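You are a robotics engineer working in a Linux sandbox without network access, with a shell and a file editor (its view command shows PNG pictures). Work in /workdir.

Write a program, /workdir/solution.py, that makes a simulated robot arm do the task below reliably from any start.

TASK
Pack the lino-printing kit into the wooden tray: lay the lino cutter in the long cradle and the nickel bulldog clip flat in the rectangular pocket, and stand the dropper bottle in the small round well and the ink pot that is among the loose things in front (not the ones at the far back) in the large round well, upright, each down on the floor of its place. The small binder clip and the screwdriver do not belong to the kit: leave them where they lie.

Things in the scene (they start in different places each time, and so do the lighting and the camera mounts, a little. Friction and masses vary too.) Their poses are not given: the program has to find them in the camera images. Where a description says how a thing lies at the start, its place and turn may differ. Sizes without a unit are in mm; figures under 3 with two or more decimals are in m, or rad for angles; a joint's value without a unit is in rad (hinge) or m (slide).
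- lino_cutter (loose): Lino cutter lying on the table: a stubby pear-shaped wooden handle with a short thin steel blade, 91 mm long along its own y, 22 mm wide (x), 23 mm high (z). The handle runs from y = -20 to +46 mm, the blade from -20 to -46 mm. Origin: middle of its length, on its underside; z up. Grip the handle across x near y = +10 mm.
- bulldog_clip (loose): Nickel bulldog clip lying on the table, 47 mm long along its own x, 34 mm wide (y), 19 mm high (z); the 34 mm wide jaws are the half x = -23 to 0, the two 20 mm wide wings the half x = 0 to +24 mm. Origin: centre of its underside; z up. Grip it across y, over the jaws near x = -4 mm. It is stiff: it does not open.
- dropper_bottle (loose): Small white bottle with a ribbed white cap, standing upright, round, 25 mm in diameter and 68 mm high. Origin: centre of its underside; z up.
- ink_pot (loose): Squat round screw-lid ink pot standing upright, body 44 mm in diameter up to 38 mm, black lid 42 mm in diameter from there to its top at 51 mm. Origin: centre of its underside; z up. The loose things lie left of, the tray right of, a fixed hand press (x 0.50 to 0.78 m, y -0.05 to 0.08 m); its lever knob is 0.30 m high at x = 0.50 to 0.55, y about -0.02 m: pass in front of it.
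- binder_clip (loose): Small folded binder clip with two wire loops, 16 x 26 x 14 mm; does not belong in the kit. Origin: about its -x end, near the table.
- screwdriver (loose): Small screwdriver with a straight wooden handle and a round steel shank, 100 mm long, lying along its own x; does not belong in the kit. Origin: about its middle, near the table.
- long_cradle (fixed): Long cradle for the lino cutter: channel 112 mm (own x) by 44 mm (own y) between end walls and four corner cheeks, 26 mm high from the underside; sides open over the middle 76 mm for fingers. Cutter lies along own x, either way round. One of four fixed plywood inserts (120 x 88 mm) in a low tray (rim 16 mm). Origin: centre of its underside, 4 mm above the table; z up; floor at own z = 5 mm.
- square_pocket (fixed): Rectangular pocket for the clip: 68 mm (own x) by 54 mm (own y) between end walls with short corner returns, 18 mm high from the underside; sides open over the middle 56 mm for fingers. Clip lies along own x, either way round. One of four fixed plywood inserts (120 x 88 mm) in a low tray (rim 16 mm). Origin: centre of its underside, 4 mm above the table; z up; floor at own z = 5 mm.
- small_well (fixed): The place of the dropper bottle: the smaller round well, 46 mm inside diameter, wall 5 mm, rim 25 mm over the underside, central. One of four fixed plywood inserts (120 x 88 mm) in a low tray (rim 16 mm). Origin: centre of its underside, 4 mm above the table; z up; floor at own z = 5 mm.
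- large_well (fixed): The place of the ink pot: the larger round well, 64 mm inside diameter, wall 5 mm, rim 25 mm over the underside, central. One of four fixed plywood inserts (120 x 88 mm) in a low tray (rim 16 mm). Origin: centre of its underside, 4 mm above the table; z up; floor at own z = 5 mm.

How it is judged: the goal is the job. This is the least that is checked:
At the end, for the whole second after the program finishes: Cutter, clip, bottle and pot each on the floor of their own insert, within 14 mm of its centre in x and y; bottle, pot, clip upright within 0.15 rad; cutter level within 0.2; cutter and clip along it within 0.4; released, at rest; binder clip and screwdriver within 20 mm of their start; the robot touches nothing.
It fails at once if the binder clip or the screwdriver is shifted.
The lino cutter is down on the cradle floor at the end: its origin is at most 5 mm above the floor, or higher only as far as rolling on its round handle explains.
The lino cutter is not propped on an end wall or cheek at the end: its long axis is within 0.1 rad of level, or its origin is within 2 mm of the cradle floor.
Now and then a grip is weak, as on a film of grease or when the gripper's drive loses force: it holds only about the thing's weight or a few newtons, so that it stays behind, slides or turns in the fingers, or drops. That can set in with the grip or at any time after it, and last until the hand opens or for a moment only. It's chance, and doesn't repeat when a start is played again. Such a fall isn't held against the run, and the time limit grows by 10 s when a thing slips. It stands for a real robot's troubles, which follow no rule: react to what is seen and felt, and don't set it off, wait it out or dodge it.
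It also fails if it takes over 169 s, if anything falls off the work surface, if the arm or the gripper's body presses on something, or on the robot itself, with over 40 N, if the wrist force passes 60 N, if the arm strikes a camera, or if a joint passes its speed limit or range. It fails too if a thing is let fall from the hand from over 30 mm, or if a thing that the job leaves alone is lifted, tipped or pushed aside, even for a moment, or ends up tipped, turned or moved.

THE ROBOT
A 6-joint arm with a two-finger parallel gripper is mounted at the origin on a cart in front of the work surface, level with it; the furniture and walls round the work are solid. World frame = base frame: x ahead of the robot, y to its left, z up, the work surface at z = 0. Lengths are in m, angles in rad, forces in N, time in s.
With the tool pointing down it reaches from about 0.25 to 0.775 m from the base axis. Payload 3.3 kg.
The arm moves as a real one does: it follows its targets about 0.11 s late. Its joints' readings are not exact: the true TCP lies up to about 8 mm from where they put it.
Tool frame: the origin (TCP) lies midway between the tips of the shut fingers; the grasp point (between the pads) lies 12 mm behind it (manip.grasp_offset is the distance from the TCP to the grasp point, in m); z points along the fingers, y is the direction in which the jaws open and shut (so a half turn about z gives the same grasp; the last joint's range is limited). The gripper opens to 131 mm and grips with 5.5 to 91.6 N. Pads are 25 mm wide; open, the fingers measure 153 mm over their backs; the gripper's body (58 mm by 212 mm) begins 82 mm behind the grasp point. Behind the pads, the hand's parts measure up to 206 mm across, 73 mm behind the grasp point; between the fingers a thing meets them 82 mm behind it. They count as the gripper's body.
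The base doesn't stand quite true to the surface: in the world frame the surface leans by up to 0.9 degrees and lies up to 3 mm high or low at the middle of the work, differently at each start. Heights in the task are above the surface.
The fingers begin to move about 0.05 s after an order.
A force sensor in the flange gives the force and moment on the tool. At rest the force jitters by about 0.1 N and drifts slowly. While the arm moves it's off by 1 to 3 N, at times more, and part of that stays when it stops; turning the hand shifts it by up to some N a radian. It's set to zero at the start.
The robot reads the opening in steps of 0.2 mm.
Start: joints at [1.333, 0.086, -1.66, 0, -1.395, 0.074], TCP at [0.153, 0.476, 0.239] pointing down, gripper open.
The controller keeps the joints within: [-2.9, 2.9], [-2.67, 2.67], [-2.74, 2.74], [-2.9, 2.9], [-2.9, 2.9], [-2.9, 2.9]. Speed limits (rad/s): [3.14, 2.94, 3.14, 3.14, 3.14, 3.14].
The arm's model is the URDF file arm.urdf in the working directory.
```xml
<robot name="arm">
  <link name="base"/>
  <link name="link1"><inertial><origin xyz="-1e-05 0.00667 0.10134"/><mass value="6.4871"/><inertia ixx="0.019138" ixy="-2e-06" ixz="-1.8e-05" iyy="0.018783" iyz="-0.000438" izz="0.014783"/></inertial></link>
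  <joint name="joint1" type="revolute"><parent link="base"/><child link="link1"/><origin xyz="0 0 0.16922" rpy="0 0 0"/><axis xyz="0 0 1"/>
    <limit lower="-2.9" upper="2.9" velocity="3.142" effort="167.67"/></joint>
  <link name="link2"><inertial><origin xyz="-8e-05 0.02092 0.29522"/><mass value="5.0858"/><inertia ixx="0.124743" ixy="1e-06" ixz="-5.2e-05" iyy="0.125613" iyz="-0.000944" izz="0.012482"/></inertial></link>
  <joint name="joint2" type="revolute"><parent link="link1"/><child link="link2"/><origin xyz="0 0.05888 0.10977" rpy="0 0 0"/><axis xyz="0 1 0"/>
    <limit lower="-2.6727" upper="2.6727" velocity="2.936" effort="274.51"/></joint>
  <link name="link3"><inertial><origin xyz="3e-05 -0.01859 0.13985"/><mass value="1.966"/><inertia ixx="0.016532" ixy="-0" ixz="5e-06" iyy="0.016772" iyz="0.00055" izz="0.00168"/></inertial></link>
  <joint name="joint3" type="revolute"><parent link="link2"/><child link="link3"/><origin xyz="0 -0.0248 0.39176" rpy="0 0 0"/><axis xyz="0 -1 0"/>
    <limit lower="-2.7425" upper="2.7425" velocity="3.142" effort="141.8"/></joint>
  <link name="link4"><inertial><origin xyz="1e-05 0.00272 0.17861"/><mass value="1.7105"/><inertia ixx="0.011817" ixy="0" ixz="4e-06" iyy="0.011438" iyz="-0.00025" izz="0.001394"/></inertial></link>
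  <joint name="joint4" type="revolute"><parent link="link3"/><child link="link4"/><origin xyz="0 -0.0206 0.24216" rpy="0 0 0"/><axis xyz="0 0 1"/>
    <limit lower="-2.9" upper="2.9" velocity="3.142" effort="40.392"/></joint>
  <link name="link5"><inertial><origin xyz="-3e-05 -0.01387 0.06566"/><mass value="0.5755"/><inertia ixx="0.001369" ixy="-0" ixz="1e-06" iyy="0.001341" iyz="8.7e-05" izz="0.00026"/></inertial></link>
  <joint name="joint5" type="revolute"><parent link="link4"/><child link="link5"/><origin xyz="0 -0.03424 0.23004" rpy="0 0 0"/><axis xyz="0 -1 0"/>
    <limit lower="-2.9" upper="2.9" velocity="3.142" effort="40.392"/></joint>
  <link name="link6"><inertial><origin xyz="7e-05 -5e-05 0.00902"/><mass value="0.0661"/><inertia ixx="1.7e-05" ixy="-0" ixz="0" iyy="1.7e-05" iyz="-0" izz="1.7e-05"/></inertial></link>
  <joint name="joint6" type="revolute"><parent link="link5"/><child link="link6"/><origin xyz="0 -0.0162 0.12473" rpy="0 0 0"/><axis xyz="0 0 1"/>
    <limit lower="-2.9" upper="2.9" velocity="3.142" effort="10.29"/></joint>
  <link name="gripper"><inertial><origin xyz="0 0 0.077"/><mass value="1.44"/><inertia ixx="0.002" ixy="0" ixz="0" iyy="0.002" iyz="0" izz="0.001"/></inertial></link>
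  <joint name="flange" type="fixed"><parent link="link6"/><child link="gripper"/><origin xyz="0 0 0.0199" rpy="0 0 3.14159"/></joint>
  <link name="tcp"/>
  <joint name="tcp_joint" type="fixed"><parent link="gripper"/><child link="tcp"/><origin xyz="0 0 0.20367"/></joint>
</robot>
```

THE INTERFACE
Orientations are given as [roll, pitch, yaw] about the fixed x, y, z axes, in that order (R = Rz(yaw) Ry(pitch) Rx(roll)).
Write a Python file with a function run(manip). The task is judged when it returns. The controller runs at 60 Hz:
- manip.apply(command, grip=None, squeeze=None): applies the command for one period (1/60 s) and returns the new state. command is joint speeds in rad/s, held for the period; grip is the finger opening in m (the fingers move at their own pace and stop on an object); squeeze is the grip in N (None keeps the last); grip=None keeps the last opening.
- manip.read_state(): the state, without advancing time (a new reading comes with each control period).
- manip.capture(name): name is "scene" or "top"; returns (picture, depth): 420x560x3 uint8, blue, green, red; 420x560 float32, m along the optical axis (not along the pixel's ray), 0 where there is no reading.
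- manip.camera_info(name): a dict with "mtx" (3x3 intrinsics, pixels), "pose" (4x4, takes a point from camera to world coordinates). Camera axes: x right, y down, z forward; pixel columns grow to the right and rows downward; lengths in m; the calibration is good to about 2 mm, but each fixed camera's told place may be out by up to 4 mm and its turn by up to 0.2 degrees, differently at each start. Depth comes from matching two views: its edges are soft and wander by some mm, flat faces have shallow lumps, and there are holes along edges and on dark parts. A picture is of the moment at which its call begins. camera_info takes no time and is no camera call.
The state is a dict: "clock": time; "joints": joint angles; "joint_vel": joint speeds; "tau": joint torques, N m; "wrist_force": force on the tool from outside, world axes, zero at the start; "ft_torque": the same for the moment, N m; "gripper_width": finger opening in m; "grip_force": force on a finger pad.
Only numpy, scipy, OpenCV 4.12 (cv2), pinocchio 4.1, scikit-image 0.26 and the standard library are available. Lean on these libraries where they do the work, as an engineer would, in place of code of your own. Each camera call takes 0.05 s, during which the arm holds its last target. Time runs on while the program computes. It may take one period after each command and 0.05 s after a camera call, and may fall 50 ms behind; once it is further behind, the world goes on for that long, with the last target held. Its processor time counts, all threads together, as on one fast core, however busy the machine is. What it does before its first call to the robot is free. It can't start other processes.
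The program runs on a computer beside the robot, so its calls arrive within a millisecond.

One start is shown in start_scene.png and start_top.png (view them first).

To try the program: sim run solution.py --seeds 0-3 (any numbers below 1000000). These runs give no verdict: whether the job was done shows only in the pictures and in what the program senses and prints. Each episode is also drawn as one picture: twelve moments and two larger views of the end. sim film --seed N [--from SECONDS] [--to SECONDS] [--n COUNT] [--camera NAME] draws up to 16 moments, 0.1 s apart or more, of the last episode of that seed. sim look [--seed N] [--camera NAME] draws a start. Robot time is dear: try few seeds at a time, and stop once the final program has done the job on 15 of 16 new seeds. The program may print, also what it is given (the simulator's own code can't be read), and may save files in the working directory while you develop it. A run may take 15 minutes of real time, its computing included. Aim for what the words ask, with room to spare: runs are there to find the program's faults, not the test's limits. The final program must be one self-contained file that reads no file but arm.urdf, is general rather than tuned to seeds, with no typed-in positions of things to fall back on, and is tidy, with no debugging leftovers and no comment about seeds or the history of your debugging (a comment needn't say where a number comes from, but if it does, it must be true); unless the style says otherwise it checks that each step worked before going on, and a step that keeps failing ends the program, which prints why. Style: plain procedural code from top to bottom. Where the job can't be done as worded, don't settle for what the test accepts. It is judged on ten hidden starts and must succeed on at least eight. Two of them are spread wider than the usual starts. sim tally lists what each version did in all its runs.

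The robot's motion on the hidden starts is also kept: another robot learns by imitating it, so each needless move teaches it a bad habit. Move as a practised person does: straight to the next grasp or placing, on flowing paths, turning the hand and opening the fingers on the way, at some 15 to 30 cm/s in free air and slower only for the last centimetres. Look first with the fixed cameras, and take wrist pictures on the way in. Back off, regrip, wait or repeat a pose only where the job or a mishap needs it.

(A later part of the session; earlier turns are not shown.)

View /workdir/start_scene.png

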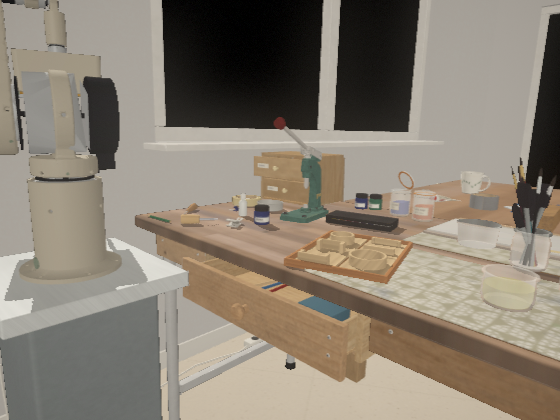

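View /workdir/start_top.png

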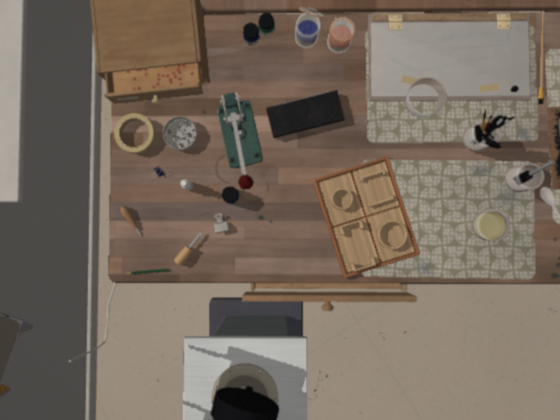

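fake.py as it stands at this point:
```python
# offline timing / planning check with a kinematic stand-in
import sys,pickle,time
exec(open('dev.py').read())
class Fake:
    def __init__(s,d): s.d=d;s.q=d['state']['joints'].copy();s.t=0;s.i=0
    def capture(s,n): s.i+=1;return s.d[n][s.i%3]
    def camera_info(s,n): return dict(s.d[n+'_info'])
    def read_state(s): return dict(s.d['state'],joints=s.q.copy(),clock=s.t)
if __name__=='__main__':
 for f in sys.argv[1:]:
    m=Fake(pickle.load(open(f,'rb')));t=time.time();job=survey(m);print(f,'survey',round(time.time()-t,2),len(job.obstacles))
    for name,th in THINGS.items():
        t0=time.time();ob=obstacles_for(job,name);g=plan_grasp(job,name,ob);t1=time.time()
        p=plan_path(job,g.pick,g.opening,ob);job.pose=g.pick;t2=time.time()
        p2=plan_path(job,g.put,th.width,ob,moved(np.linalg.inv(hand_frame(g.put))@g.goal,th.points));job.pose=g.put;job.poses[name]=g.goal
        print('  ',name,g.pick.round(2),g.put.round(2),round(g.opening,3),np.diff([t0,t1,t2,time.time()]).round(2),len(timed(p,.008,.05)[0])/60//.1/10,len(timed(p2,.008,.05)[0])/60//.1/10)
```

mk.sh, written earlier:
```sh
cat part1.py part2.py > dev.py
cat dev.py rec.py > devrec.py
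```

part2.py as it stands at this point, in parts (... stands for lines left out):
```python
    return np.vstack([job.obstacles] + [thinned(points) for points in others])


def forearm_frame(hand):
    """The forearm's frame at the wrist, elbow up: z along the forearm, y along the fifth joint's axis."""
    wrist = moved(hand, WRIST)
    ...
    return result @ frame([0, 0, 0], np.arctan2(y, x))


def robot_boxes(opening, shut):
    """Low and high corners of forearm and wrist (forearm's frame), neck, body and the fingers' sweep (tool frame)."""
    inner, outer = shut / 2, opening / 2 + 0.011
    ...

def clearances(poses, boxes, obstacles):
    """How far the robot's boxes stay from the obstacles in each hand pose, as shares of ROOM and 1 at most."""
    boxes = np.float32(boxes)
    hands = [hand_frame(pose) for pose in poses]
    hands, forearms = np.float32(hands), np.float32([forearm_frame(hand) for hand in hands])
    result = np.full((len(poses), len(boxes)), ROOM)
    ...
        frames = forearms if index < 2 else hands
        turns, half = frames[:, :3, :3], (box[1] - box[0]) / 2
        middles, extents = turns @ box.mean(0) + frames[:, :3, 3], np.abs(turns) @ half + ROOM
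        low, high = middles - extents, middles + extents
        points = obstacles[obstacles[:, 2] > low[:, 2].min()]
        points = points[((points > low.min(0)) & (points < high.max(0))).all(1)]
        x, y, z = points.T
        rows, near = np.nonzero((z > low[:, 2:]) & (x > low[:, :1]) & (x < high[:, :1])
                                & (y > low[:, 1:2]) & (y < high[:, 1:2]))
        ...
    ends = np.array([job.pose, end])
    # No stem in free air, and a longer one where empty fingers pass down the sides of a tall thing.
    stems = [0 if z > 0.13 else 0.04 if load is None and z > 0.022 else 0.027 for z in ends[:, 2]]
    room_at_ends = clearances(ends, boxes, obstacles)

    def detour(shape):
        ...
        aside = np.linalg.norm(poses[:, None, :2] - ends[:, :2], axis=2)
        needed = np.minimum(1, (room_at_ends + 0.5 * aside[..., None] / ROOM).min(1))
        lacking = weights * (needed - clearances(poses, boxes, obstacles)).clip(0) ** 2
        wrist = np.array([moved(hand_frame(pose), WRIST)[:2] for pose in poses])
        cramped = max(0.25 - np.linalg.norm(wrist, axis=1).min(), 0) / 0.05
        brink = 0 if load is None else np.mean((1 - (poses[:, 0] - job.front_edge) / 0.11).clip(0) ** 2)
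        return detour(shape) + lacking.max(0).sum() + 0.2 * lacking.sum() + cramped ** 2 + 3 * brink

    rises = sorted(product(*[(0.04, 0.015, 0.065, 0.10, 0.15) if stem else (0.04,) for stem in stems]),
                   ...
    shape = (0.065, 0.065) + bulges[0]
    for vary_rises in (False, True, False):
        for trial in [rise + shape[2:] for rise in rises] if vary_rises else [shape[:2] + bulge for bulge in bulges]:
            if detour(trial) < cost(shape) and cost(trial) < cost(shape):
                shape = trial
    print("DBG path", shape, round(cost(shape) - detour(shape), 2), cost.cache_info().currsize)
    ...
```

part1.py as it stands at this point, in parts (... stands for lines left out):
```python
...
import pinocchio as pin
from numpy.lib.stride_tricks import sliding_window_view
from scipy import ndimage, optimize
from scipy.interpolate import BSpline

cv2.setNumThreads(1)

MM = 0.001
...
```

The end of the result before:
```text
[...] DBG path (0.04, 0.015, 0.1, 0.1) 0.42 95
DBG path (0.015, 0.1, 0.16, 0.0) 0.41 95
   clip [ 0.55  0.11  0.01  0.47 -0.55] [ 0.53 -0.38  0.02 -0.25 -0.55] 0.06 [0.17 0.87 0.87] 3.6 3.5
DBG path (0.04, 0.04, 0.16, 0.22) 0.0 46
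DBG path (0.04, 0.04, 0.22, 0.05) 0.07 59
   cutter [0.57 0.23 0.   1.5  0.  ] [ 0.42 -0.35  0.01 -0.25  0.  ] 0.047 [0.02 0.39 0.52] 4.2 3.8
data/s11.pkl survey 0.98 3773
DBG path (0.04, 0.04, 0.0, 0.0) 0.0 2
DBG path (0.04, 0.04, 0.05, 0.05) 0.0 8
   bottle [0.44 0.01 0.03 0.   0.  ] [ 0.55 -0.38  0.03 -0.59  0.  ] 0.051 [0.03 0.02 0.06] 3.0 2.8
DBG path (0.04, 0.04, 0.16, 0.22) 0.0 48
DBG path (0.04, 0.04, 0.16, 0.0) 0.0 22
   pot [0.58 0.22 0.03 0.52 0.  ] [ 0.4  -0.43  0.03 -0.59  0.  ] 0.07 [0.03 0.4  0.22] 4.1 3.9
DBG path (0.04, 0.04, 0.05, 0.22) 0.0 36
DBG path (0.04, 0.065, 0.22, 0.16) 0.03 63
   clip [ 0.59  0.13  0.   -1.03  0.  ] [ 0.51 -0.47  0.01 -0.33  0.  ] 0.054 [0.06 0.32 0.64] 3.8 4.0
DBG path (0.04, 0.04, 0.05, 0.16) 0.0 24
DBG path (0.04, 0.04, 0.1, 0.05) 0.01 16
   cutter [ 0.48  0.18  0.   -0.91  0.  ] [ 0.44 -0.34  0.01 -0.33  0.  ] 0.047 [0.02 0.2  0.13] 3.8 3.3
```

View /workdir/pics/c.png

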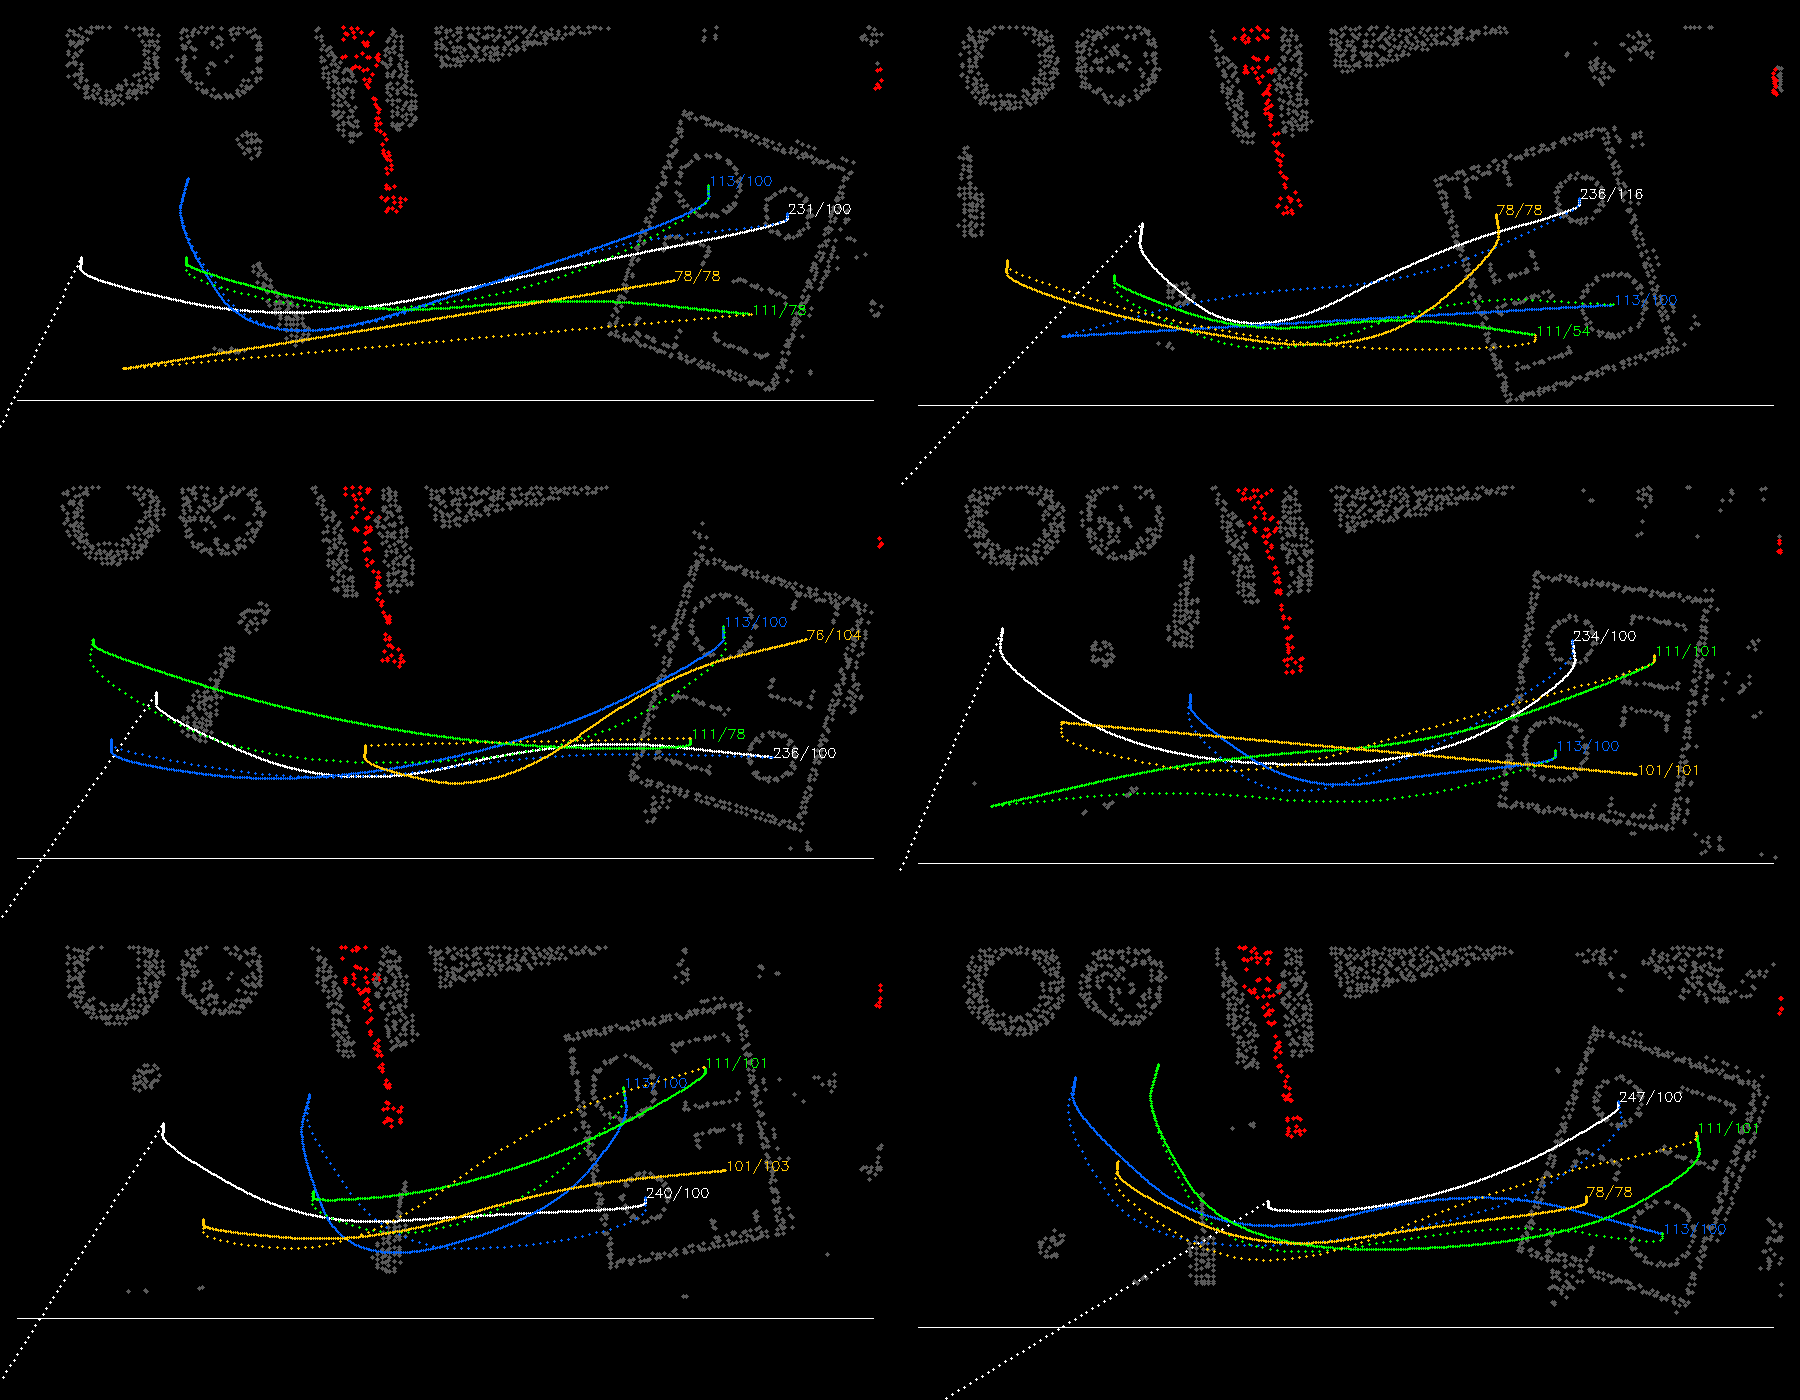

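```bash
cd /workdir; python - <<'E'
s=open('part2.py').read()
def rep(a,b,new):
    global s
    i=s.index(a);j=s.index(b,i);s=s[:i]+new+s[j:]
def sub(a,b):
    global s
    assert a in s,a
    s=s.replace(a,b)
rep("def forearm_frame","def robot_boxes",'''def link_frames(poses):
    """Turns and origins of the forearm and of the tool in hand poses.

    The forearm's frame is at the wrist, elbow up, with z along the forearm and y along the fifth joint's axis.
    """
    poses = np.array(poses)
    hands = Rotation.from_euler("xyz", np.c_[np.full(len(poses), np.pi), poses[:, 4], poses[:, 3]])
    wrists = poses[:, :3] + hands.apply(WRIST)
    out, up = np.hypot(wrists[:, 0], wrists[:, 1]), wrists[:, 2] - SHOULDER
    span = np.hypot(out, up)
    slope = np.arctan2(up, out) - np.arccos(((FOREARM ** 2 + span ** 2 - UPPER_ARM ** 2) / (2 * FOREARM * span)).clip(-1, 1))
    angles = np.c_[np.arctan2(wrists[:, 1], wrists[:, 0]), np.pi / 2 - slope]
    x, y, _ = Rotation.from_euler("ZY", angles).apply(hands.apply(UP), inverse=True).T
    forearms = Rotation.from_euler("ZYZ", np.c_[angles, np.arctan2(y, x)])
    return (forearms.as_matrix(), wrists), (hands.as_matrix(), poses[:, :3])


''')
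rep("    boxes = np.float32(boxes)\n    hands","        low, high = middles",'''    forearm, tool = link_frames(poses)
    result = np.full((len(poses), len(boxes)), ROOM)
    for index, box in enumerate(np.array(boxes)):
        (turns, origins), half = forearm if index < 2 else tool, (box[1] - box[0]) / 2
        middles, extents = np.float32(turns @ box.mean(0) + origins), np.float32(np.abs(turns) @ half + ROOM)
''')
sub("""        points = points[((points > low.min(0)) & (points < high.max(0))).all(1)]
""","""        points = points[(points[:, 0] > low[:, 0].min()) & (points[:, 0] < high[:, 0].max())]
""")
sub("""        wrist = np.array([moved(hand_frame(pose), WRIST)[:2] for pose in poses])
        cramped = max(0.25 - np.linalg.norm(wrist, axis=1).min(), 0) / 0.05
        brink = 0 if load is None else np.mean((1 - (poses[:, 0] - job.front_edge) / 0.11).clip(0) ** 2)
""","""        wrists = poses[:, :2] - WRIST[2] * np.sin(poses[:, 4:]) * np.c_[np.cos(poses[:, 3]), np.sin(poses[:, 3])]
        cramped = max(0.25 - np.linalg.norm(wrists, axis=1).min(), 0) / 0.05
        brink = 0 if load is None else np.mean(((safe_x - poses[:, 0]) / 0.1).clip(0) ** 2)
""")
sub("    room_at_ends =","    safe_x = min(job.front_edge + 0.11, ends[:, 0].min())\n    room_at_ends =")
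sub("if detour(trial) < cost(shape) and","if detour(trial) + 0.5 * (cost(shape) - detour(shape)) * (cost(shape) - detour(shape) < 0.1) < cost(shape) and") if False else None
open('part2.py','w').write(s)
s=open('part1.py').read()
sub("import BSpline\n","import BSpline\nfrom scipy.spatial.transform import Rotation\n")
open('part1.py','w').write(s)
E
sh mk.sh; OMP_NUM_THREADS=1 python fake.py data/s{0,7,10}.pkl | grep -v DBG; grep -v 'print(f\?"DBG' dev.py > solution.py; sed -n '/finding things again/,$p' solution.py | head -330
```

```bash
cd /workdir; sed -n '/-- moving/,$p' solution.py; awk 'length>120' solution.py | wc -l; wc -l solution.py
```

```text
data/s0.pkl survey 1.05 3369
   bottle [0.46 0.33 0.03 0.79 0.  ] [ 0.51 -0.45  0.03 -0.6   0.  ] 0.051 [0.03 0.01 0.1 ] 2.3 4.2
   pot [0.55 0.21 0.03 0.52 0.  ] [ 0.54 -0.37  0.03 -0.34  0.  ] 0.07 [0.03 0.2  0.31] 4.2 3.8
   clip [ 0.46  0.21  0.   -0.57 -0.  ] [ 0.4  -0.42  0.01 -0.34  0.  ] 0.06 [0.01 0.09 0.03] 3.6 3.6
   cutter [0.34 0.28 0.   1.25 0.  ] [ 0.44 -0.33  0.01 -0.34  0.  ] 0.047 [0.01 0.01 0.01] 3.8 3.6
data/s7.pkl survey 0.89 3528
   bottle [0.52 0.24 0.03 0.52 0.  ] [ 0.44 -0.3   0.03 -0.59  0.  ] 0.051 [0.03 0.01 0.09] 2.7 3.3
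   pot [ 0.56  0.08  0.03 -1.05  0.  ] [ 0.56 -0.27  0.03 -1.64  0.  ] 0.07 [0.03 0.15 0.42] 3.0 3.2
   clip [ 0.45  0.07  0.    0.   -0.  ] [ 0.59 -0.36  0.01  0.19  0.  ] 0.06 [0.01 0.08 0.06] 2.9 3.0
   cutter [0.42 0.19 0.   0.88 0.  ] [ 0.47 -0.39  0.01  0.19  0.  ] 0.047 [0.01 0.08 0.09] 3.5 3.5
data/s10.pkl survey 0.88 3527
   bottle [0.52 0.19 0.03 0.52 0.  ] [ 0.39 -0.44  0.03 -0.77  0.  ] 0.051 [0.03 0.01 0.15] 2.8 3.8
   pot [0.39 0.19 0.03 0.52 0.  ] [ 0.51 -0.47  0.03 -0.77  0.  ] 0.07 [0.03 0.01 0.02] 3.8 3.8
   clip [ 0.55  0.11  0.01  0.47 -0.55] [ 0.53 -0.38  0.02 -0.25 -0.55] 0.06 [0.16 0.53 0.61] 3.6 3.5
   cutter [0.57 0.23 0.   1.5  0.  ] [ 0.42 -0.35  0.01 -0.25  0.  ] 0.047 [0.01 0.25 0.42] 4.2 3.8
# ---------------------------------------------------------------- finding things again

def settle_fit(view, background, thing, pose):
    """Fit place, height, heading and tilt of a thing that may be leaning on something: (misfit, pose)."""
    eye, middle = view.camera.pose[:3, 3], thing.points.mean(0)
    centre, half = moved(pose, middle), 36
    x, y = np.mgrid[-half:half + 1, -half:half + 1] * 2 * MM
    patch = centre + np.dstack([x, y, 0 * x])
    seen, under, colour = (sample(image, view.camera, patch)
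                           for image in (view.height, background, view.colours[thing.colour]))
    seen, under = np.clip(seen, 0, 0.1), np.clip(under, 0, 0.1)
    points = thing.points[::2] - middle

    def posed(u):
        turn = frame(centre + u[:3] * 4 * MM, u[3] * 0.2)
        turn[:3, :3] = turn[:3, :3] @ pose[:3, :3] @ frame([0, 0, 0], pitch=u[4] * 0.2)[:3, :3]
        return turn

    def misfit(u):
        body = moved(posed(u), points)
        flat = eye + (body - eye) * ((centre[2] - eye[2]) / (body[:, 2:] - eye[2]))
        shape = top_down(np.clip(flat - centre, -0.07, 0.07), body[:, 2], 2 * MM, half)
        shape = cv2.morphologyEx(shape, cv2.MORPH_CLOSE, np.ones((3, 3)))
        added = cv2.GaussianBlur(np.maximum(shape - under, 0), (0, 0), 1.3)
        covers = cv2.GaussianBlur(np.float32(shape > under), (0, 0), 0.8)
        depth_error = (added ** 2 - 2 * added * (seen - under)).sum() / ((seen - under).clip(0) ** 2).sum()
        return 1 + depth_error + 0.3 * (covers * (0.35 - colour)).sum() / covers.sum().clip(100) \
            + (max(-body[:, 2].min(), 0) / 0.015) ** 2

    fit = optimize.minimize(misfit, np.zeros(5), method="Nelder-Mead",
                            options={"initial_simplex": np.eye(6, 5, -1), "maxfev": 160})
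    return fit.fun, posed(fit.x) @ frame(-middle)


def pose_by_lid(view, pose):
    """The pot's pose with its tilt taken from the plane of its lid."""
    lid = moved(pose, POT_HEIGHT * UP)
    points = view.cloud[np.linalg.norm(view.cloud - lid, axis=2) < 0.015] - lid
    if len(points) < 30:
        return pose
    slope_x, slope_y, _ = np.linalg.lstsq(np.c_[points[:, :2], np.ones(len(points))], points[:, 2], rcond=None)[0]
    return frame(lid, np.arctan2(-slope_y, -slope_x), np.arctan(np.hypot(slope_x, slope_y))) @ frame(-POT_HEIGHT * UP)


def over_tray(tray, points, margin=0.0):
    return (np.abs(moved(np.linalg.inv(tray), points)[..., :2]) < TRAY_RIM + margin).all(-1)


def is_in_place(job, name, pose):
    thing = THINGS[name]
    relative = np.linalg.inv(job.places[thing.place]) @ pose
    askew = 0 if thing.round else wrapped(np.arctan2(relative[1, 0], relative[0, 0]), np.pi)
    return (np.abs(relative[:3, 3]) < [0.011, 0.011, 0.006]).all() and abs(askew) < 0.3 and relative[2, 2] > np.cos(LEVEL)


def find_placed(job, view, name):
    """The pose of a thing that was set down smoothly, if it is seen in its place."""
    thing = THINGS[name]
    region = np.linalg.norm(GRID - job.places[thing.place][:2, 3], axis=2) < 0.02
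    misfit, pose = match_shape(view, view.height.clip(0) - job.background, thing, region, base=FLOOR)
    if misfit > (0.15 if name == "pot" else 0.35):
        return None
    pose, _ = match_colour(view, thing, pose)
    return pose if is_in_place(job, name, pose) else None


def find_stray(job, view, name):
    """The pose of a thing that has slipped or has not ended in its place; None if it is not to be seen."""
    thing = THINGS[name]
    hidden = cv2.dilate(np.float32(view.height > 0.11), np.ones((9, 9)))
    region = (np.linalg.norm(GRID, axis=2) < 0.75) & (as_map(hidden, view.camera, 0.02) == 0)
    background = job.background
    for other, pose in job.poses.items():
        if other != name and pose is not None:
            background = np.where(away_from(view.cloud, pose, THINGS[other].points, 0.009), background, view.height.clip(0))
    relief = view.height.clip(0) - background
    fits = [match_shape(view, relief, thing, region)]
    if thing.round:
        on_side = frame([-thing.points[:, 2].max() / 2, 0, thing.width / 2], pitch=np.pi / 2)
        misfit, pose = match_shape(view, relief, thing, region, on_side)
        fits.append((0.6 * misfit, pose))              # the depth follows a curved top less well than a flat one
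    fits.sort(key=lambda fit: fit[0])
    misfit, pose = fits[0]
    if misfit > 0.9:
        return None
    if misfit < 0.25 and not over_tray(job.tray, pose[:3, 3], 0.015):
        pose, _ = match_colour(view, thing, pose)
    else:
        starts = [frame(FLOOR * UP * over_tray(job.tray, start[:3, 3])) @ start for misfit, start in fits if misfit < 1.2]
        if thing.round:
            middle = thing.points.mean(0)
            starts += [frame(moved(starts[0], middle), yaw, 0.6) @ frame(-middle) for yaw in np.arange(4) * np.pi / 2]
        misfit, pose = min((settle_fit(view, background, thing, start) for start in starts), key=lambda fit: fit[0])
        if misfit > 0.7:
            return None
        if name == "pot" and pose[2, 2] > 0.7:
            pose = pose_by_lid(view, pose)
        if pose[2, 2] > np.cos(LEVEL):
            x, y, z = pose[:3, 3]
            floor = FLOOR * over_tray(job.tray, pose[:3, 3])
            level = frame([x, y, floor if z < floor + 0.009 else z], np.arctan2(pose[1, 0], pose[0, 0]))
            pose, _ = match_colour(view, thing, level)
    if name == "pot" and pose[2, 2] < 0.4:
        # On its side the pot has the same shape either way round, but its body is bluer than its lid.
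        patch = np.dstack([*np.mgrid[-2:3, -2:3] * MM, np.full((5, 5), 0.02)])
        lid, base = (sample(view.colours["warm"], view.camera, moved(pose, z * UP) + patch).mean() for z in (0.045, 0.005))
        if lid < base:
            pose = pose @ frame(POT_HEIGHT * UP, pitch=np.pi)
    return pose


# ---------------------------------------------------------------- planning
# A hand pose is (x, y, z, yaw, pitch) of the TCP: the hand points down, pitched about the jaws' axis.

def hand_frame(pose):
    return frame(pose[:3], pose[3], pose[4], np.pi)


def line(start, end):
    return np.linspace(start, end, int(np.linalg.norm((end - start)[:3]) / 0.002) + 4)


def raised(pose, height):
    return pose + [0, 0, height, 0, 0]


def joints_for(job, pose, start, rounds=3):
    """Joint angles for a hand pose, by Newton steps from the given ones."""
    goal = job.table @ frame(-job.offset) @ hand_frame(pose)
    joints = start.copy()
    for _ in range(rounds):
        jacobian = pin.computeFrameJacobian(ARM, ARM_DATA, joints, TCP, pin.LOCAL_WORLD_ALIGNED)
        now = pin.updateFramePlacement(ARM, ARM_DATA, TCP)
        error = np.r_[goal[:3, 3] - now.translation, pin.log3(goal[:3, :3] @ now.rotation.T)]
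        joints += np.clip(np.linalg.solve(jacobian.T @ jacobian + 1e-5 * np.eye(6), jacobian.T @ error), -0.4, 0.4)
    return joints


def read_hand(job, joints):
    """The hand's frame as the joints put it."""
    pin.forwardKinematics(ARM, ARM_DATA, joints)
    return np.linalg.inv(job.table) @ pin.updateFramePlacement(ARM, ARM_DATA, TCP).homogeneous


def twist(pose):
    """About where the last joint stands in a hand pose."""
    return np.arctan2(pose[1], pose[0]) + 0.08 - pose[3]


def strain(start, end):
    """A cost for turning the hand between two poses and for ending with it pointing outwards, the wrist stretched."""
    outwards = hand_frame(end)[:2, 2] @ end[:2] / np.hypot(*end[:2])
    return 0.3 * abs(twist(end) - twist(start)) + 0.1 * abs(twist(end)) + 3 * max(outwards, 0) ** 2


def reachable(job, pose):
    """Whether the arm takes the pose well within its joints' ranges and with the wrist clear of its base."""
    if abs(twist(pose)) > 2.6:
        return False
    if abs(pose[4]) < 0.05:
        return 0.25 < np.hypot(*pose[:2]) < 0.76
    wrist = moved(hand_frame(pose), WRIST)
    joints = np.array([np.arctan2(pose[1], pose[0]), 0.3, -1.8, 0, -1.05, twist(pose)])
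    for share in np.linspace(0, 1, 6):
        joints = joints_for(job, pose * [1, 1, 1, 1, share], joints)
    return (np.hypot(*wrist[:2]) > 0.27 and (np.abs(joints) < [2.6, 2.4, 2.55, 2.6, 2.4, 2.7]).all() and joints[4] < -0.25
            and np.linalg.norm(read_hand(job, joints)[:3, 3] + job.offset - pose[:3]) < 0.002)


def fixed_obstacles(view, tray, places, poses):
    """Points on all that stands out of the table, but for the kit."""
    height = cv2.GaussianBlur(view.height, (0, 0), 0.8)
    x, y, _ = np.moveaxis(view.cloud, 2, 0)
    keep = (x > 0.27) & (x < 0.80) & (np.abs(y) < 0.7) & (height < 0.5)
    keep &= ~over_tray(tray, view.cloud, 0.012)
    for name, thing in THINGS.items():
        keep &= away_from(view.cloud, poses[name], thing.points, 0.016 if thing.round else 0.009)
    soft_edge = cv2.dilate(view.height, np.ones((7, 7))) - view.height > 0.028
    points = view.cloud[keep & (height > 0.005) & ~soft_edge]
    undersides = points[points[:, 2] > 0.12] - 0.02 * UP
    # The depth hardly shows the blue binder clip, and its wire loops not at all.
    blue = np.uint8(keep & (view.colours["warm"] < -0.75) & (np.abs(height) < 0.02))
    binder_clip = view.cloud[cv2.dilate(blue, cv2.getStructuringElement(cv2.MORPH_ELLIPSE, (7, 7))) > 0] * [1, 1, 0]
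    # The tray's thin walls are known better from their sizes than from the depth.
    x, y = np.mgrid[-131:132:2, -99:100:2].reshape(2, -1) * MM
    rim = np.c_[x, y, np.full(len(x), 0.016)][(np.abs(np.c_[x, y]) > TRAY_RIM - 0.003).any(1)]
    walls = [moved(tray, rim)]
    for name, place in places.items():
        tops = np.c_[x, y, insert_walls(name, x, y)]
        walls.append(moved(place, tops[tops[:, 2] > 0]))
    return thinned(np.vstack([points, undersides, binder_clip + 0.014 * UP, *walls,
                              moved(poses["screwdriver"], SCREWDRIVER.points)]))


def thinned(points):
    """Fewer points: the highest of each small cell, with larger cells for tall things."""
    points = points[np.argsort(-points[:, 2])]
    size = np.where(points[:, 2:] > 0.08, [0.012, 0.012, 0.02], [0.006, 0.006, 1])
    return np.float32(points[np.unique(np.floor(points / size) @ [1e6, 1e3, 1], return_index=True)[1]])


def obstacles_for(job, name):
    """The fixed obstacles and the kit's other things."""
    others = [moved(pose, THINGS[other].points[::3]) for other, pose in job.poses.items()
              if other != name and pose is not None]
    return np.vstack([job.obstacles] + [thinned(points) for points in others])


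def link_frames(poses):
    """Turns and origins of the forearm and of the tool in hand poses.

    The forearm's frame is at the wrist, elbow up, with z along the forearm and y along the fifth joint's axis.
    """
    poses = np.array(poses)
    hands = Rotation.from_euler("xyz", np.c_[np.full(len(poses), np.pi), poses[:, 4], poses[:, 3]])
    wrists = poses[:, :3] + hands.apply(WRIST)
    out, up = np.hypot(wrists[:, 0], wrists[:, 1]), wrists[:, 2] - SHOULDER
    span = np.hypot(out, up)
    slope = np.arctan2(up, out) - np.arccos(((FOREARM ** 2 + span ** 2 - UPPER_ARM ** 2) / (2 * FOREARM * span)).clip(-1, 1))
    angles = np.c_[np.arctan2(wrists[:, 1], wrists[:, 0]), np.pi / 2 - slope]
    x, y, _ = Rotation.from_euler("ZY", angles).apply(hands.apply(UP), inverse=True).T
    forearms = Rotation.from_euler("ZYZ", np.c_[angles, np.arctan2(y, x)])
    return (forearms.as_matrix(), wrists), (hands.as_matrix(), poses[:, :3])


def robot_boxes(opening, shut):
    """Low and high corners of forearm and wrist (forearm's frame), neck, body and the fingers' sweep (tool frame)."""
    inner, outer = shut / 2, opening / 2 + 0.011
    return [[(-0.043, 0.007, -0.40), (0.043, 0.093, -0.055)], [(-0.048, -0.037, -0.055), (0.048, 0.122, 0.045)],
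            [(-0.032, -0.032, -0.348), (0.032, 0.032, -0.204)], [(-0.030, -0.107, -0.204), (0.030, 0.107, -0.084)],
            [(-0.0125, inner, -0.084), (0.0125, outer, 0)], [(-0.0125, -outer, -0.084), (0.0125, -inner, 0)]]


def clearances(poses, boxes, obstacles):
    """How far the robot's boxes stay from the obstacles in each hand pose, as shares of ROOM and 1 at most."""
    forearm, tool = link_frames(poses)
    result = np.full((len(poses), len(boxes)), ROOM)
    for index, box in enumerate(np.array(boxes)):
        (turns, origins), half = forearm if index < 2 else tool, (box[1] - box[0]) / 2
        middles, extents = np.float32(turns @ box.mean(0) + origins), np.float32(np.abs(turns) @ half + ROOM)
        low, high = middles - extents, middles + extents
        points = obstacles[obstacles[:, 2] > low[:, 2].min()]
        points = points[(points[:, 0] > low[:, 0].min()) & (points[:, 0] < high[:, 0].max())]
        x, y, z = points.T
        rows, near = np.nonzero((z > low[:, 2:]) & (x > low[:, :1]) & (x < high[:, :1])
                                & (y > low[:, 1:2]) & (y < high[:, 1:2]))
        local = np.einsum("ni,nij->nj", points[near] - middles[rows], turns[rows])
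        np.minimum.at(result[:, index], rows, np.linalg.norm((np.abs(local) - half).clip(0), axis=1))
    return result / ROOM


def crowding(poses, boxes, obstacles):
    """For each hand pose, a cost for how close the robot comes to things there and just above."""
    room = clearances(poses + [raised(pose, 0.025) for pose in poses], boxes, obstacles)
    lacking = 1 - room.reshape(2, len(poses), -1).min(0)
    return lacking ** 2 @ [40, 40, 20, 20, 4, 4] + 8 * (lacking ** 12).sum(1)


def plan_grasp(job, name, obstacles):
    """The hand poses and the opening for picking a thing up and setting it down, with least turning and crowding.

    The hand leans only to get under something, or to take a thing that is tilted or has toppled and right it.
    """
    thing, pose = THINGS[name], job.poses[name]
    place = job.places[thing.place]
    if thing.round:
        tilt, heading = np.arccos(pose[2, 2].clip(-1, 1)), np.arctan2(pose[1, 2], pose[0, 2])
    else:
        tilt, heading = -np.arcsin(pose[2, 0]), np.arctan2(pose[1, 0], pose[0, 0])
    tilt = tilt if abs(tilt) > LEVEL else 0.0
    any_yaw = thing.round and tilt == 0
    own = frame(pose[:3, 3], heading, tilt)
    support = moved(pose, thing.points)[:, 2].min().clip(0)
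    half_turns, small_turns = np.arange(-2, 3) * np.pi, np.arange(-24, 25) * np.pi / 12

    best = (np.inf, None)
    slants = [0] if any_yaw else [0, -0.25, 0.25, -0.4, 0.4, -0.55, 0.55] + [-0.8, -1.05, -1.3] * thing.round
    shifts = [0] if thing.round else [0, 0.007, -0.012]
    for shift, slant in product(shifts, slants):       # of the hand along the thing and against it
        pitch = tilt + slant
        awkward = 4 * abs(slant) + 4 * abs(pitch) + 300 * abs(shift)
        if awkward > best[0] or abs(pitch) > 0.9:
            continue
        tips = moved(own, np.array([thing.tips[0] + shift, 0, thing.tips[1] + 0.0125 * abs(np.sin(slant))]))
        tips[2] = max(tips[2] - 0.008 * abs(np.sin(slant) * np.sin(tilt)), support + 0.003 + 0.0125 * abs(np.sin(pitch)))
        own_tips = moved(np.linalg.inv(own), tips)

        picks = [np.r_[tips, heading + turn, pitch * np.cos(turn)] for turn in (small_turns if any_yaw else half_turns)]
        picks = [pick for pick in picks if reachable(job, pick) and (tilt or pick[4] * np.cos(pick[3]) <= 0)]
        if not picks:
            continue
        gaps = np.array([0.013] if any_yaw else [0.013, 0.010, 0.007])
        costs = np.array([crowding(picks, robot_boxes(thing.width + 2 * gap, thing.width), obstacles)
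                          + 150 * (0.013 - gap) for gap in gaps])
        costs += [strain(job.pose, pick) + 6 * any(np.allclose(hand_frame(pick)[:3, 2:], hand[:3, 2:], atol=[0.1, 0.005])
                                                   for hand in job.blocked) for pick in picks]

        for index in costs.min(0).argsort()[:3]:
            pick = picks[index]
            flipped = not any_yaw and np.cos(pick[3] - heading) < 0
            yaws = np.arctan2(place[1, 0], place[0, 0]) + (small_turns if thing.round else half_turns)
            goals = [frame(place[:3, 3], yaw + np.pi * flipped) for yaw in yaws]
            puts = [np.r_[moved(goal, own_tips), yaw, -slant if flipped else slant] for goal, yaw in zip(goals, yaws)]
            turning = np.array([strain(pick, put) for put in puts])
            order = list(islice((i for i in turning.argsort() if reachable(job, puts[i])), 8))
            if not order:
                continue
            totals = awkward + costs[:, index].min() + turning[order] \
                + 0.3 * crowding([puts[i] for i in order], robot_boxes(thing.width + RELEASE, thing.width), obstacles)
            if totals.min() < best[0]:
                choice = order[totals.argmin()]
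                best = (totals.min(), Record(pick=pick, put=puts[choice], own=own, goal=goals[choice],
                                             opening=thing.width + 2 * gaps[costs[:, index].argmin()]))
    if best[1] is None:
        raise RuntimeError(f"the {name} lies where the arm cannot take it")
    return best[1]


def curve(start, end, stems, rises, bulges):
    """Hand poses every 2 mm or so: straight up a stem, over in an arc, straight down a stem.

    A bulge draws its half of the arc in towards the base and out to the side, round the press.
    """
    halves = []
    rises = [stem + rise if stem else 0 for stem, rise in zip(stems, rises)]
    for near, far, stem, rise, bulge in zip((start[:3], end[:3]), (end[:3], start[:3]), stems, rises, bulges):
        over = near + [-0.25 * bulge, np.sign(near[1] - far[1]) * 1.4 * bulge ** 3, rise] if rise else near
        via = over + 0.32 * (1 - (bulge / 0.28) ** 3) * (far - near) - [0.65 * bulge, 0, 0]
        via[2] = 0.75 * over[2] + 0.25 * (far[2] + sum(rises) - rise)
        via[:2] *= max(1, 0.30 / np.hypot(*via[:2]))
```

```text
# ---------------------------------------------------------------- moving

def step(job, pose=None, grip=None, squeeze=None):
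    """One control period towards a hand pose, or more if a joint would have to go too fast."""
    if pose is not None:
        job.pose = pose
    change = joints_for(job, job.pose, job.joints, 2) - job.joints
    job.joints = job.joints + change
    periods = 1 + int(np.abs(change).max() / (2.5 * DT))
    for _ in range(periods):
        job.state = job.manip.apply(change / (periods * DT), grip=grip, squeeze=squeeze)


def actual_position(job):
    return read_hand(job, job.state["joints"])[:3, 3] + job.offset


def offset_near(job, position):
    """The hand's offset expected at a position, from where it has been measured."""
    if not job.sightings:
        return job.offset
    positions, offsets = np.swapaxes(job.sightings, 0, 1)
    return np.average(offsets, 0, 1 / (((positions - position) ** 2).sum(1) + 0.04 ** 2) ** 2)


def sight_hand(job):
    """Take a picture of the hand to learn how far it is from where its joints put it."""
    hand = read_hand(job, job.manip.read_state()["joints"])
    expected = offset_near(job, hand[:3, 3])
    offset = hand_offset(*job.manip.capture("top"), job.camera, frame(expected) @ hand)
    if offset is not None and np.linalg.norm(offset) < (0.010 if job.sightings else 0.018):
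        job.sightings.append((hand[:3, 3], expected + offset))


def follow(job, path, creep=0.0, creep_speed=SPEED, held=None, opening=None, touch=2.0):
    """Run along a path and say how it ended: 'done', 'touched' (from below), 'knocked', 'slipped' or 'weak'.

    The last 'creep' of the path is taken slowly, feeling for a push of 'touch' N from below; on the way in
    the hand is sighted if it has not been near there. 'held' is the width of what is in the hand: a grip that
    goes weak counts only while that can still be put straight back. 'opening' is taken once the hand is clear.
    """
    end = path[-1, :3]
    look = creep > 0 and all(np.linalg.norm(position - end) > 0.10 for position, _ in job.sightings)
    wanted = offset_near(job, end)
    poses, lefts = timed(path, creep, creep_speed)
    forces = [job.manip.read_state()["wrist_force"]] * 4
    for pose, left in zip(poses, lefts):
        if look and left < 0.08:
            sight_hand(job)
            look, wanted = False, offset_near(job, end)
        gone = lefts[0] - left
        clear = gone > min(0.06, lefts[0] / 2)
        if clear:
            job.offset = job.offset + np.clip(0.12 * (wanted - job.offset), -0.0006, 0.0006)
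        step(job, pose, grip=opening if clear else None)
        if held is not None and job.state["gripper_width"] < held - 0.005:
            step(job, raised(job.pose, max(actual_position(job)[2] - job.pose[2], 0)))
            return "slipped"
        if held is not None and gone < 0.015 and job.state["grip_force"] < WEAK_GRIP:
            return "weak"
        forces = forces[-24:] + [job.state["wrist_force"]]
        now, lately = np.mean(forces[-2:], 0), np.median(forces[:-3], 0)
        if gone > 0.04:
            job.free_force = lately
        push = now - lately
        knock = min(np.linalg.norm(push), np.linalg.norm(now - job.free_force)) > 15
        threshold = touch if left < creep else touch + 3 if creep > 0 and left < creep + 0.03 else np.inf
        if knock or push[2] > threshold:
            step(job, np.r_[actual_position(job) + 0.0005 * np.sign(push[2]) * UP, job.pose[3:]])
            for _ in range(12):
                if np.linalg.norm(job.state["wrist_force"] - lately) > 25:
                    step(job)
            return "touched" if push[2] > touch else "knocked"
    return "done"


def come_to_rest(job, within=0.0015):
    for _ in range(24):
        if np.linalg.norm(actual_position(job) - job.pose[:3]) < within:
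            break
        step(job)


def open_fingers(job, opening):
    for _ in range(30):
        step(job, grip=opening, squeeze=LIGHT_SQUEEZE)
        if job.state["gripper_width"] > opening - 0.005:
            break


def shut_fingers(job, squeeze=SQUEEZE):
    """Shut the fingers until they stand still, and return their opening."""
    widths = []
    for _ in range(60):
        step(job, grip=0.0, squeeze=squeeze)
        widths.append(job.state["gripper_width"])
        gripping = job.state["grip_force"] > 0.8 * squeeze
        if len(widths) > (2 if gripping else 8) and np.ptp(widths[-3:]) < 0.0005:
            break
    return widths[-1]


def look_down(job, count):
    return make_view(*averaged([job.manip.capture("top") for _ in range(count)]), job.camera)


def wait_until_still(job):
    """Let a dropped thing finish rolling."""
    before = job.manip.capture("top")[0]
    for _ in range(25):
        for _ in range(12):
            step(job)
        now = job.manip.capture("top")[0]
        if (cv2.absdiff(now, before).max(2) > 22).sum() < 12:
            break
        before = now


# ---------------------------------------------------------------- the job

def check_placed(job, view):
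    """Confirm the things that were set down; one that is not in its place has no known pose any more."""
    for name in job.unchecked:
        job.poses[name] = find_placed(job, view, name)
        if job.poses[name] is None:
            print(f"the {name} is not seen in its place")
        else:
            job.packed.add(name)
    job.unchecked = []


def hides_tray(job):
    return job.pose[1] < job.tray[1, 3] + 0.27 or abs(job.pose[4]) > 0.3


def carrying_path(job, name, grasp, obstacles, sag=0.0):
    """The path to the thing's place and a little beyond; the thing may hang lower than it was gripped by 'sag'."""
    thing, beyond = THINGS[name], raised(grasp.put, -0.003)
    if np.abs(job.pose - grasp.put)[[0, 1, 3, 4]].max() < 0.006 and job.pose[2] > grasp.put[2] + 0.002:
        return line(job.pose, beyond)
    load = moved(np.linalg.inv(hand_frame(grasp.put)) @ grasp.goal, thing.points)
    load = np.vstack([load, load - sag * hand_frame(grasp.put)[2, :3]])
    path = plan_path(job, raised(grasp.put, sag), thing.width, obstacles, load)
    return np.vstack([path[:-1], line(path[-1], beyond)])


def pick_up(job, name, grasp, obstacles):
    """Take hold of a thing. Returns the path that carries it to its place, or None if it is not in the hand."""
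    thing = THINGS[name]
    among_walls = over_tray(job.tray, grasp.pick[:3], 0.04)
    path = plan_path(job, grasp.pick, grasp.opening, obstacles)
    if follow(job, path, 0.028 if among_walls else 0.006, 0.03, opening=grasp.opening, touch=3.0) != "done":
        short = np.linalg.norm(job.pose[:3] - grasp.pick[:3])
        for _ in range(10):
            step(job, raised(job.pose, 0.0001))
        if short > (0.013 if thing.round else 0.007):
            print(f"the fingers were stopped on their way to the {name}")
            job.blocked.append(hand_frame(grasp.pick))
            return None
    come_to_rest(job, 0.002)

    width = thing.width
    if among_walls:
        # A finger may shut against a wall: shut lightly, and rise until it is over the wall.
        width = shut_fingers(job, LIGHT_SQUEEZE)
        while width > thing.width + 0.002 and job.pose[2] < grasp.pick[2] + (0.02 if thing.round else 0.009):
            step(job, raised(job.pose, 0.012 * DT))
            width = job.state["gripper_width"]
        width = shut_fingers(job, LIGHT_SQUEEZE)
    if width < thing.width + 0.007:
        grasp.pick = job.pose
        grasp.put[:3] = moved(grasp.goal @ np.linalg.inv(grasp.own), grasp.pick[:3])
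        # The pictures and the planning take place while the fingers shut.
        step(job, grip=0.0, squeeze=SQUEEZE)
        sight_hand(job)
        if job.unchecked and not hides_tray(job):
            check_placed(job, look_down(job, 2))
        path = carrying_path(job, name, grasp, obstacles)
        width = shut_fingers(job)
    if abs(width - thing.width) > 0.007:
        print(f"the fingers shut to {width / MM:.0f} mm, which is not the {name}'s width")
        open_fingers(job, grasp.opening)
        return None
    return path


def carry(job, name, grasp, path, obstacles):
    """Carry the thing to its place and lower it until it touches. Returns whether it is still in the hand."""
    thing, sag = THINGS[name], 0.0
    for _ in range(ATTEMPTS):
        outcome = follow(job, path, 0.009 + sag, 0.02 + 0.3 * sag, held=job.state["gripper_width"])
        aside, above = np.linalg.norm(job.pose[:2] - grasp.put[:2]), job.pose[2] - grasp.put[2]
        if outcome in ("done", "touched") and aside < 0.012 and above < 0.065:
            return True
        if outcome == "weak" and np.linalg.norm(path[0, :3] - grasp.pick[:3]) < 0.002:
            print(f"the grip on the {name} is weak: taking hold again")
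            follow(job, line(job.pose, grasp.pick))
            come_to_rest(job)
            open_fingers(job, thing.width + RELEASE)
        come_to_rest(job, 0.004)
        if shut_fingers(job) < 0.004:
            print(f"the {name} slipped out of the hand")
            return False
        if outcome != "weak":
            print(f"the {name} has slid in the fingers or met something")
            sag = 0.04 if thing.round else 0.02
        path = carrying_path(job, name, grasp, obstacles, sag)
    raise RuntimeError(f"the {name} cannot be carried to its place")


def let_go(job, name, grasp):
    """Open the fingers. Returns whether the thing came down at the height of its floor."""
    thing = THINGS[name]
    if not thing.round and job.pose[2] > grasp.put[2] + 0.004:
        # A flat thing that touches early has turned in the fingers; held lightly, it lies down as it is lowered.
        for _ in range(8):
            step(job, squeeze=LIGHT_SQUEEZE)
        follow(job, line(job.pose, raised(grasp.put, 0.001)), 0.05, 0.025, touch=8.0)
    step(job, grip=thing.width + RELEASE)
    sight_hand(job)
    open_fingers(job, thing.width + RELEASE)
    return job.pose[2] < grasp.put[2] + 0.008


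def stand_aside(job, side):
    """Swing the hand to the left (1) or right (-1), out of the top camera's way."""
    bearing = np.clip(np.arctan2(job.pose[1], job.pose[0]) + side * 0.62, -1.0, 0.9)
    if side > 0:
        bearing = max(bearing, np.arcsin(np.clip((job.tray[1, 3] + 0.29) / 0.35, -1, 1)))
    end = np.r_[0.35 * np.cos(bearing), 0.35 * np.sin(bearing), 0.135, 0, 0]
    end[3] = twist(end) - np.clip(twist(job.pose), -2, 2)
    if follow(job, plan_path(job, end, 0.06, obstacles_for(job, None))) != "done":
        raise RuntimeError("the hand met something on its way aside")
    come_to_rest(job, 0.01)


def take_stock(job):
    """Get out of the camera's way, check what was set down and find what is astray."""
    astray = any(pose is None for pose in job.poses.values())
    first = -1 if astray and job.pose[1] > -0.1 else 1
    for side in (first, -first, -first, first):
        stand_aside(job, side)
        if astray:
            wait_until_still(job)
        view = look_down(job, 4)
        if not hides_tray(job):
            check_placed(job, view)
        for name in THINGS:
            if job.poses[name] is None:
                job.poses[name] = pose = find_stray(job, view, name)
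                if pose is not None and is_in_place(job, name, pose):
                    job.packed.add(name)
        astray = [name for name in THINGS if job.poses[name] is None]
        if not astray:
            return
    raise RuntimeError(f"the {astray[0]} is nowhere to be seen")


def survey(manip):
    """The first look: table, tray, things and obstacles."""
    picture, depth = averaged([manip.capture("top") for _ in range(5)])
    camera = Record(**manip.camera_info("top"))
    table = fit_table(point_cloud(depth, camera))
    camera.pose = np.linalg.inv(table) @ camera.pose
    view = make_view(picture, depth, camera)
    tray, places = find_tray(view)
    poses = find_kit(view, tray)
    background = view.height.clip(0)
    for name in THINGS:
        background[~away_from(view.cloud, poses[name], THINGS[name].points, 0.016) & (background < 0.08)] = 0
    x, y, z = view.cloud.reshape(-1, 3).T
    front_edge = np.percentile(x[(np.abs(z) < 0.005) & (np.abs(y) < 0.3) & (x > 0.2)], 1)
    state = manip.read_state()
    job = Record(manip=manip, camera=camera, table=table, tray=tray, places=places, background=background,
                 front_edge=front_edge, obstacles=fixed_obstacles(view, tray, places, poses),
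                 poses={name: poses[name] for name in THINGS},
                 packed=set(), unchecked=[], blocked=[], sightings=[], offset=np.zeros(3),
                 state=state, free_force=state["wrist_force"], joints=np.array(state["joints"]))
    hand = read_hand(job, job.joints)
    job.pose = np.r_[hand[:3, 3], np.arctan2(hand[1, 0], hand[0, 0]), 0]
    return job


def pack(manip):
    job = survey(manip)
    attempts = dict.fromkeys(THINGS, 0)
    while len(job.packed) < len(THINGS):
        waiting = [name for name in THINGS if name not in job.packed and name not in job.unchecked]
        if not waiting or any(job.poses[name] is None for name in waiting):
            take_stock(job)
            continue
        name = waiting[0]
        attempts[name] += 1
        if attempts[name] > ATTEMPTS:
            raise RuntimeError(f"the {name} is not in its place after {ATTEMPTS} attempts")
        obstacles = obstacles_for(job, name)
        grasp = plan_grasp(job, name, obstacles)
        path = pick_up(job, name, grasp, obstacles)
        if path is not None and carry(job, name, grasp, path, obstacles) and let_go(job, name, grasp):
            job.poses[name] = grasp.goal
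            job.unchecked.append(name)
        else:
            job.poses[name] = None


def run(manip):
    try:
        pack(manip)
        print("the kit is packed")
    except RuntimeError as reason:
        print(f"stopped: {reason}")
11
1076 solution.py
```

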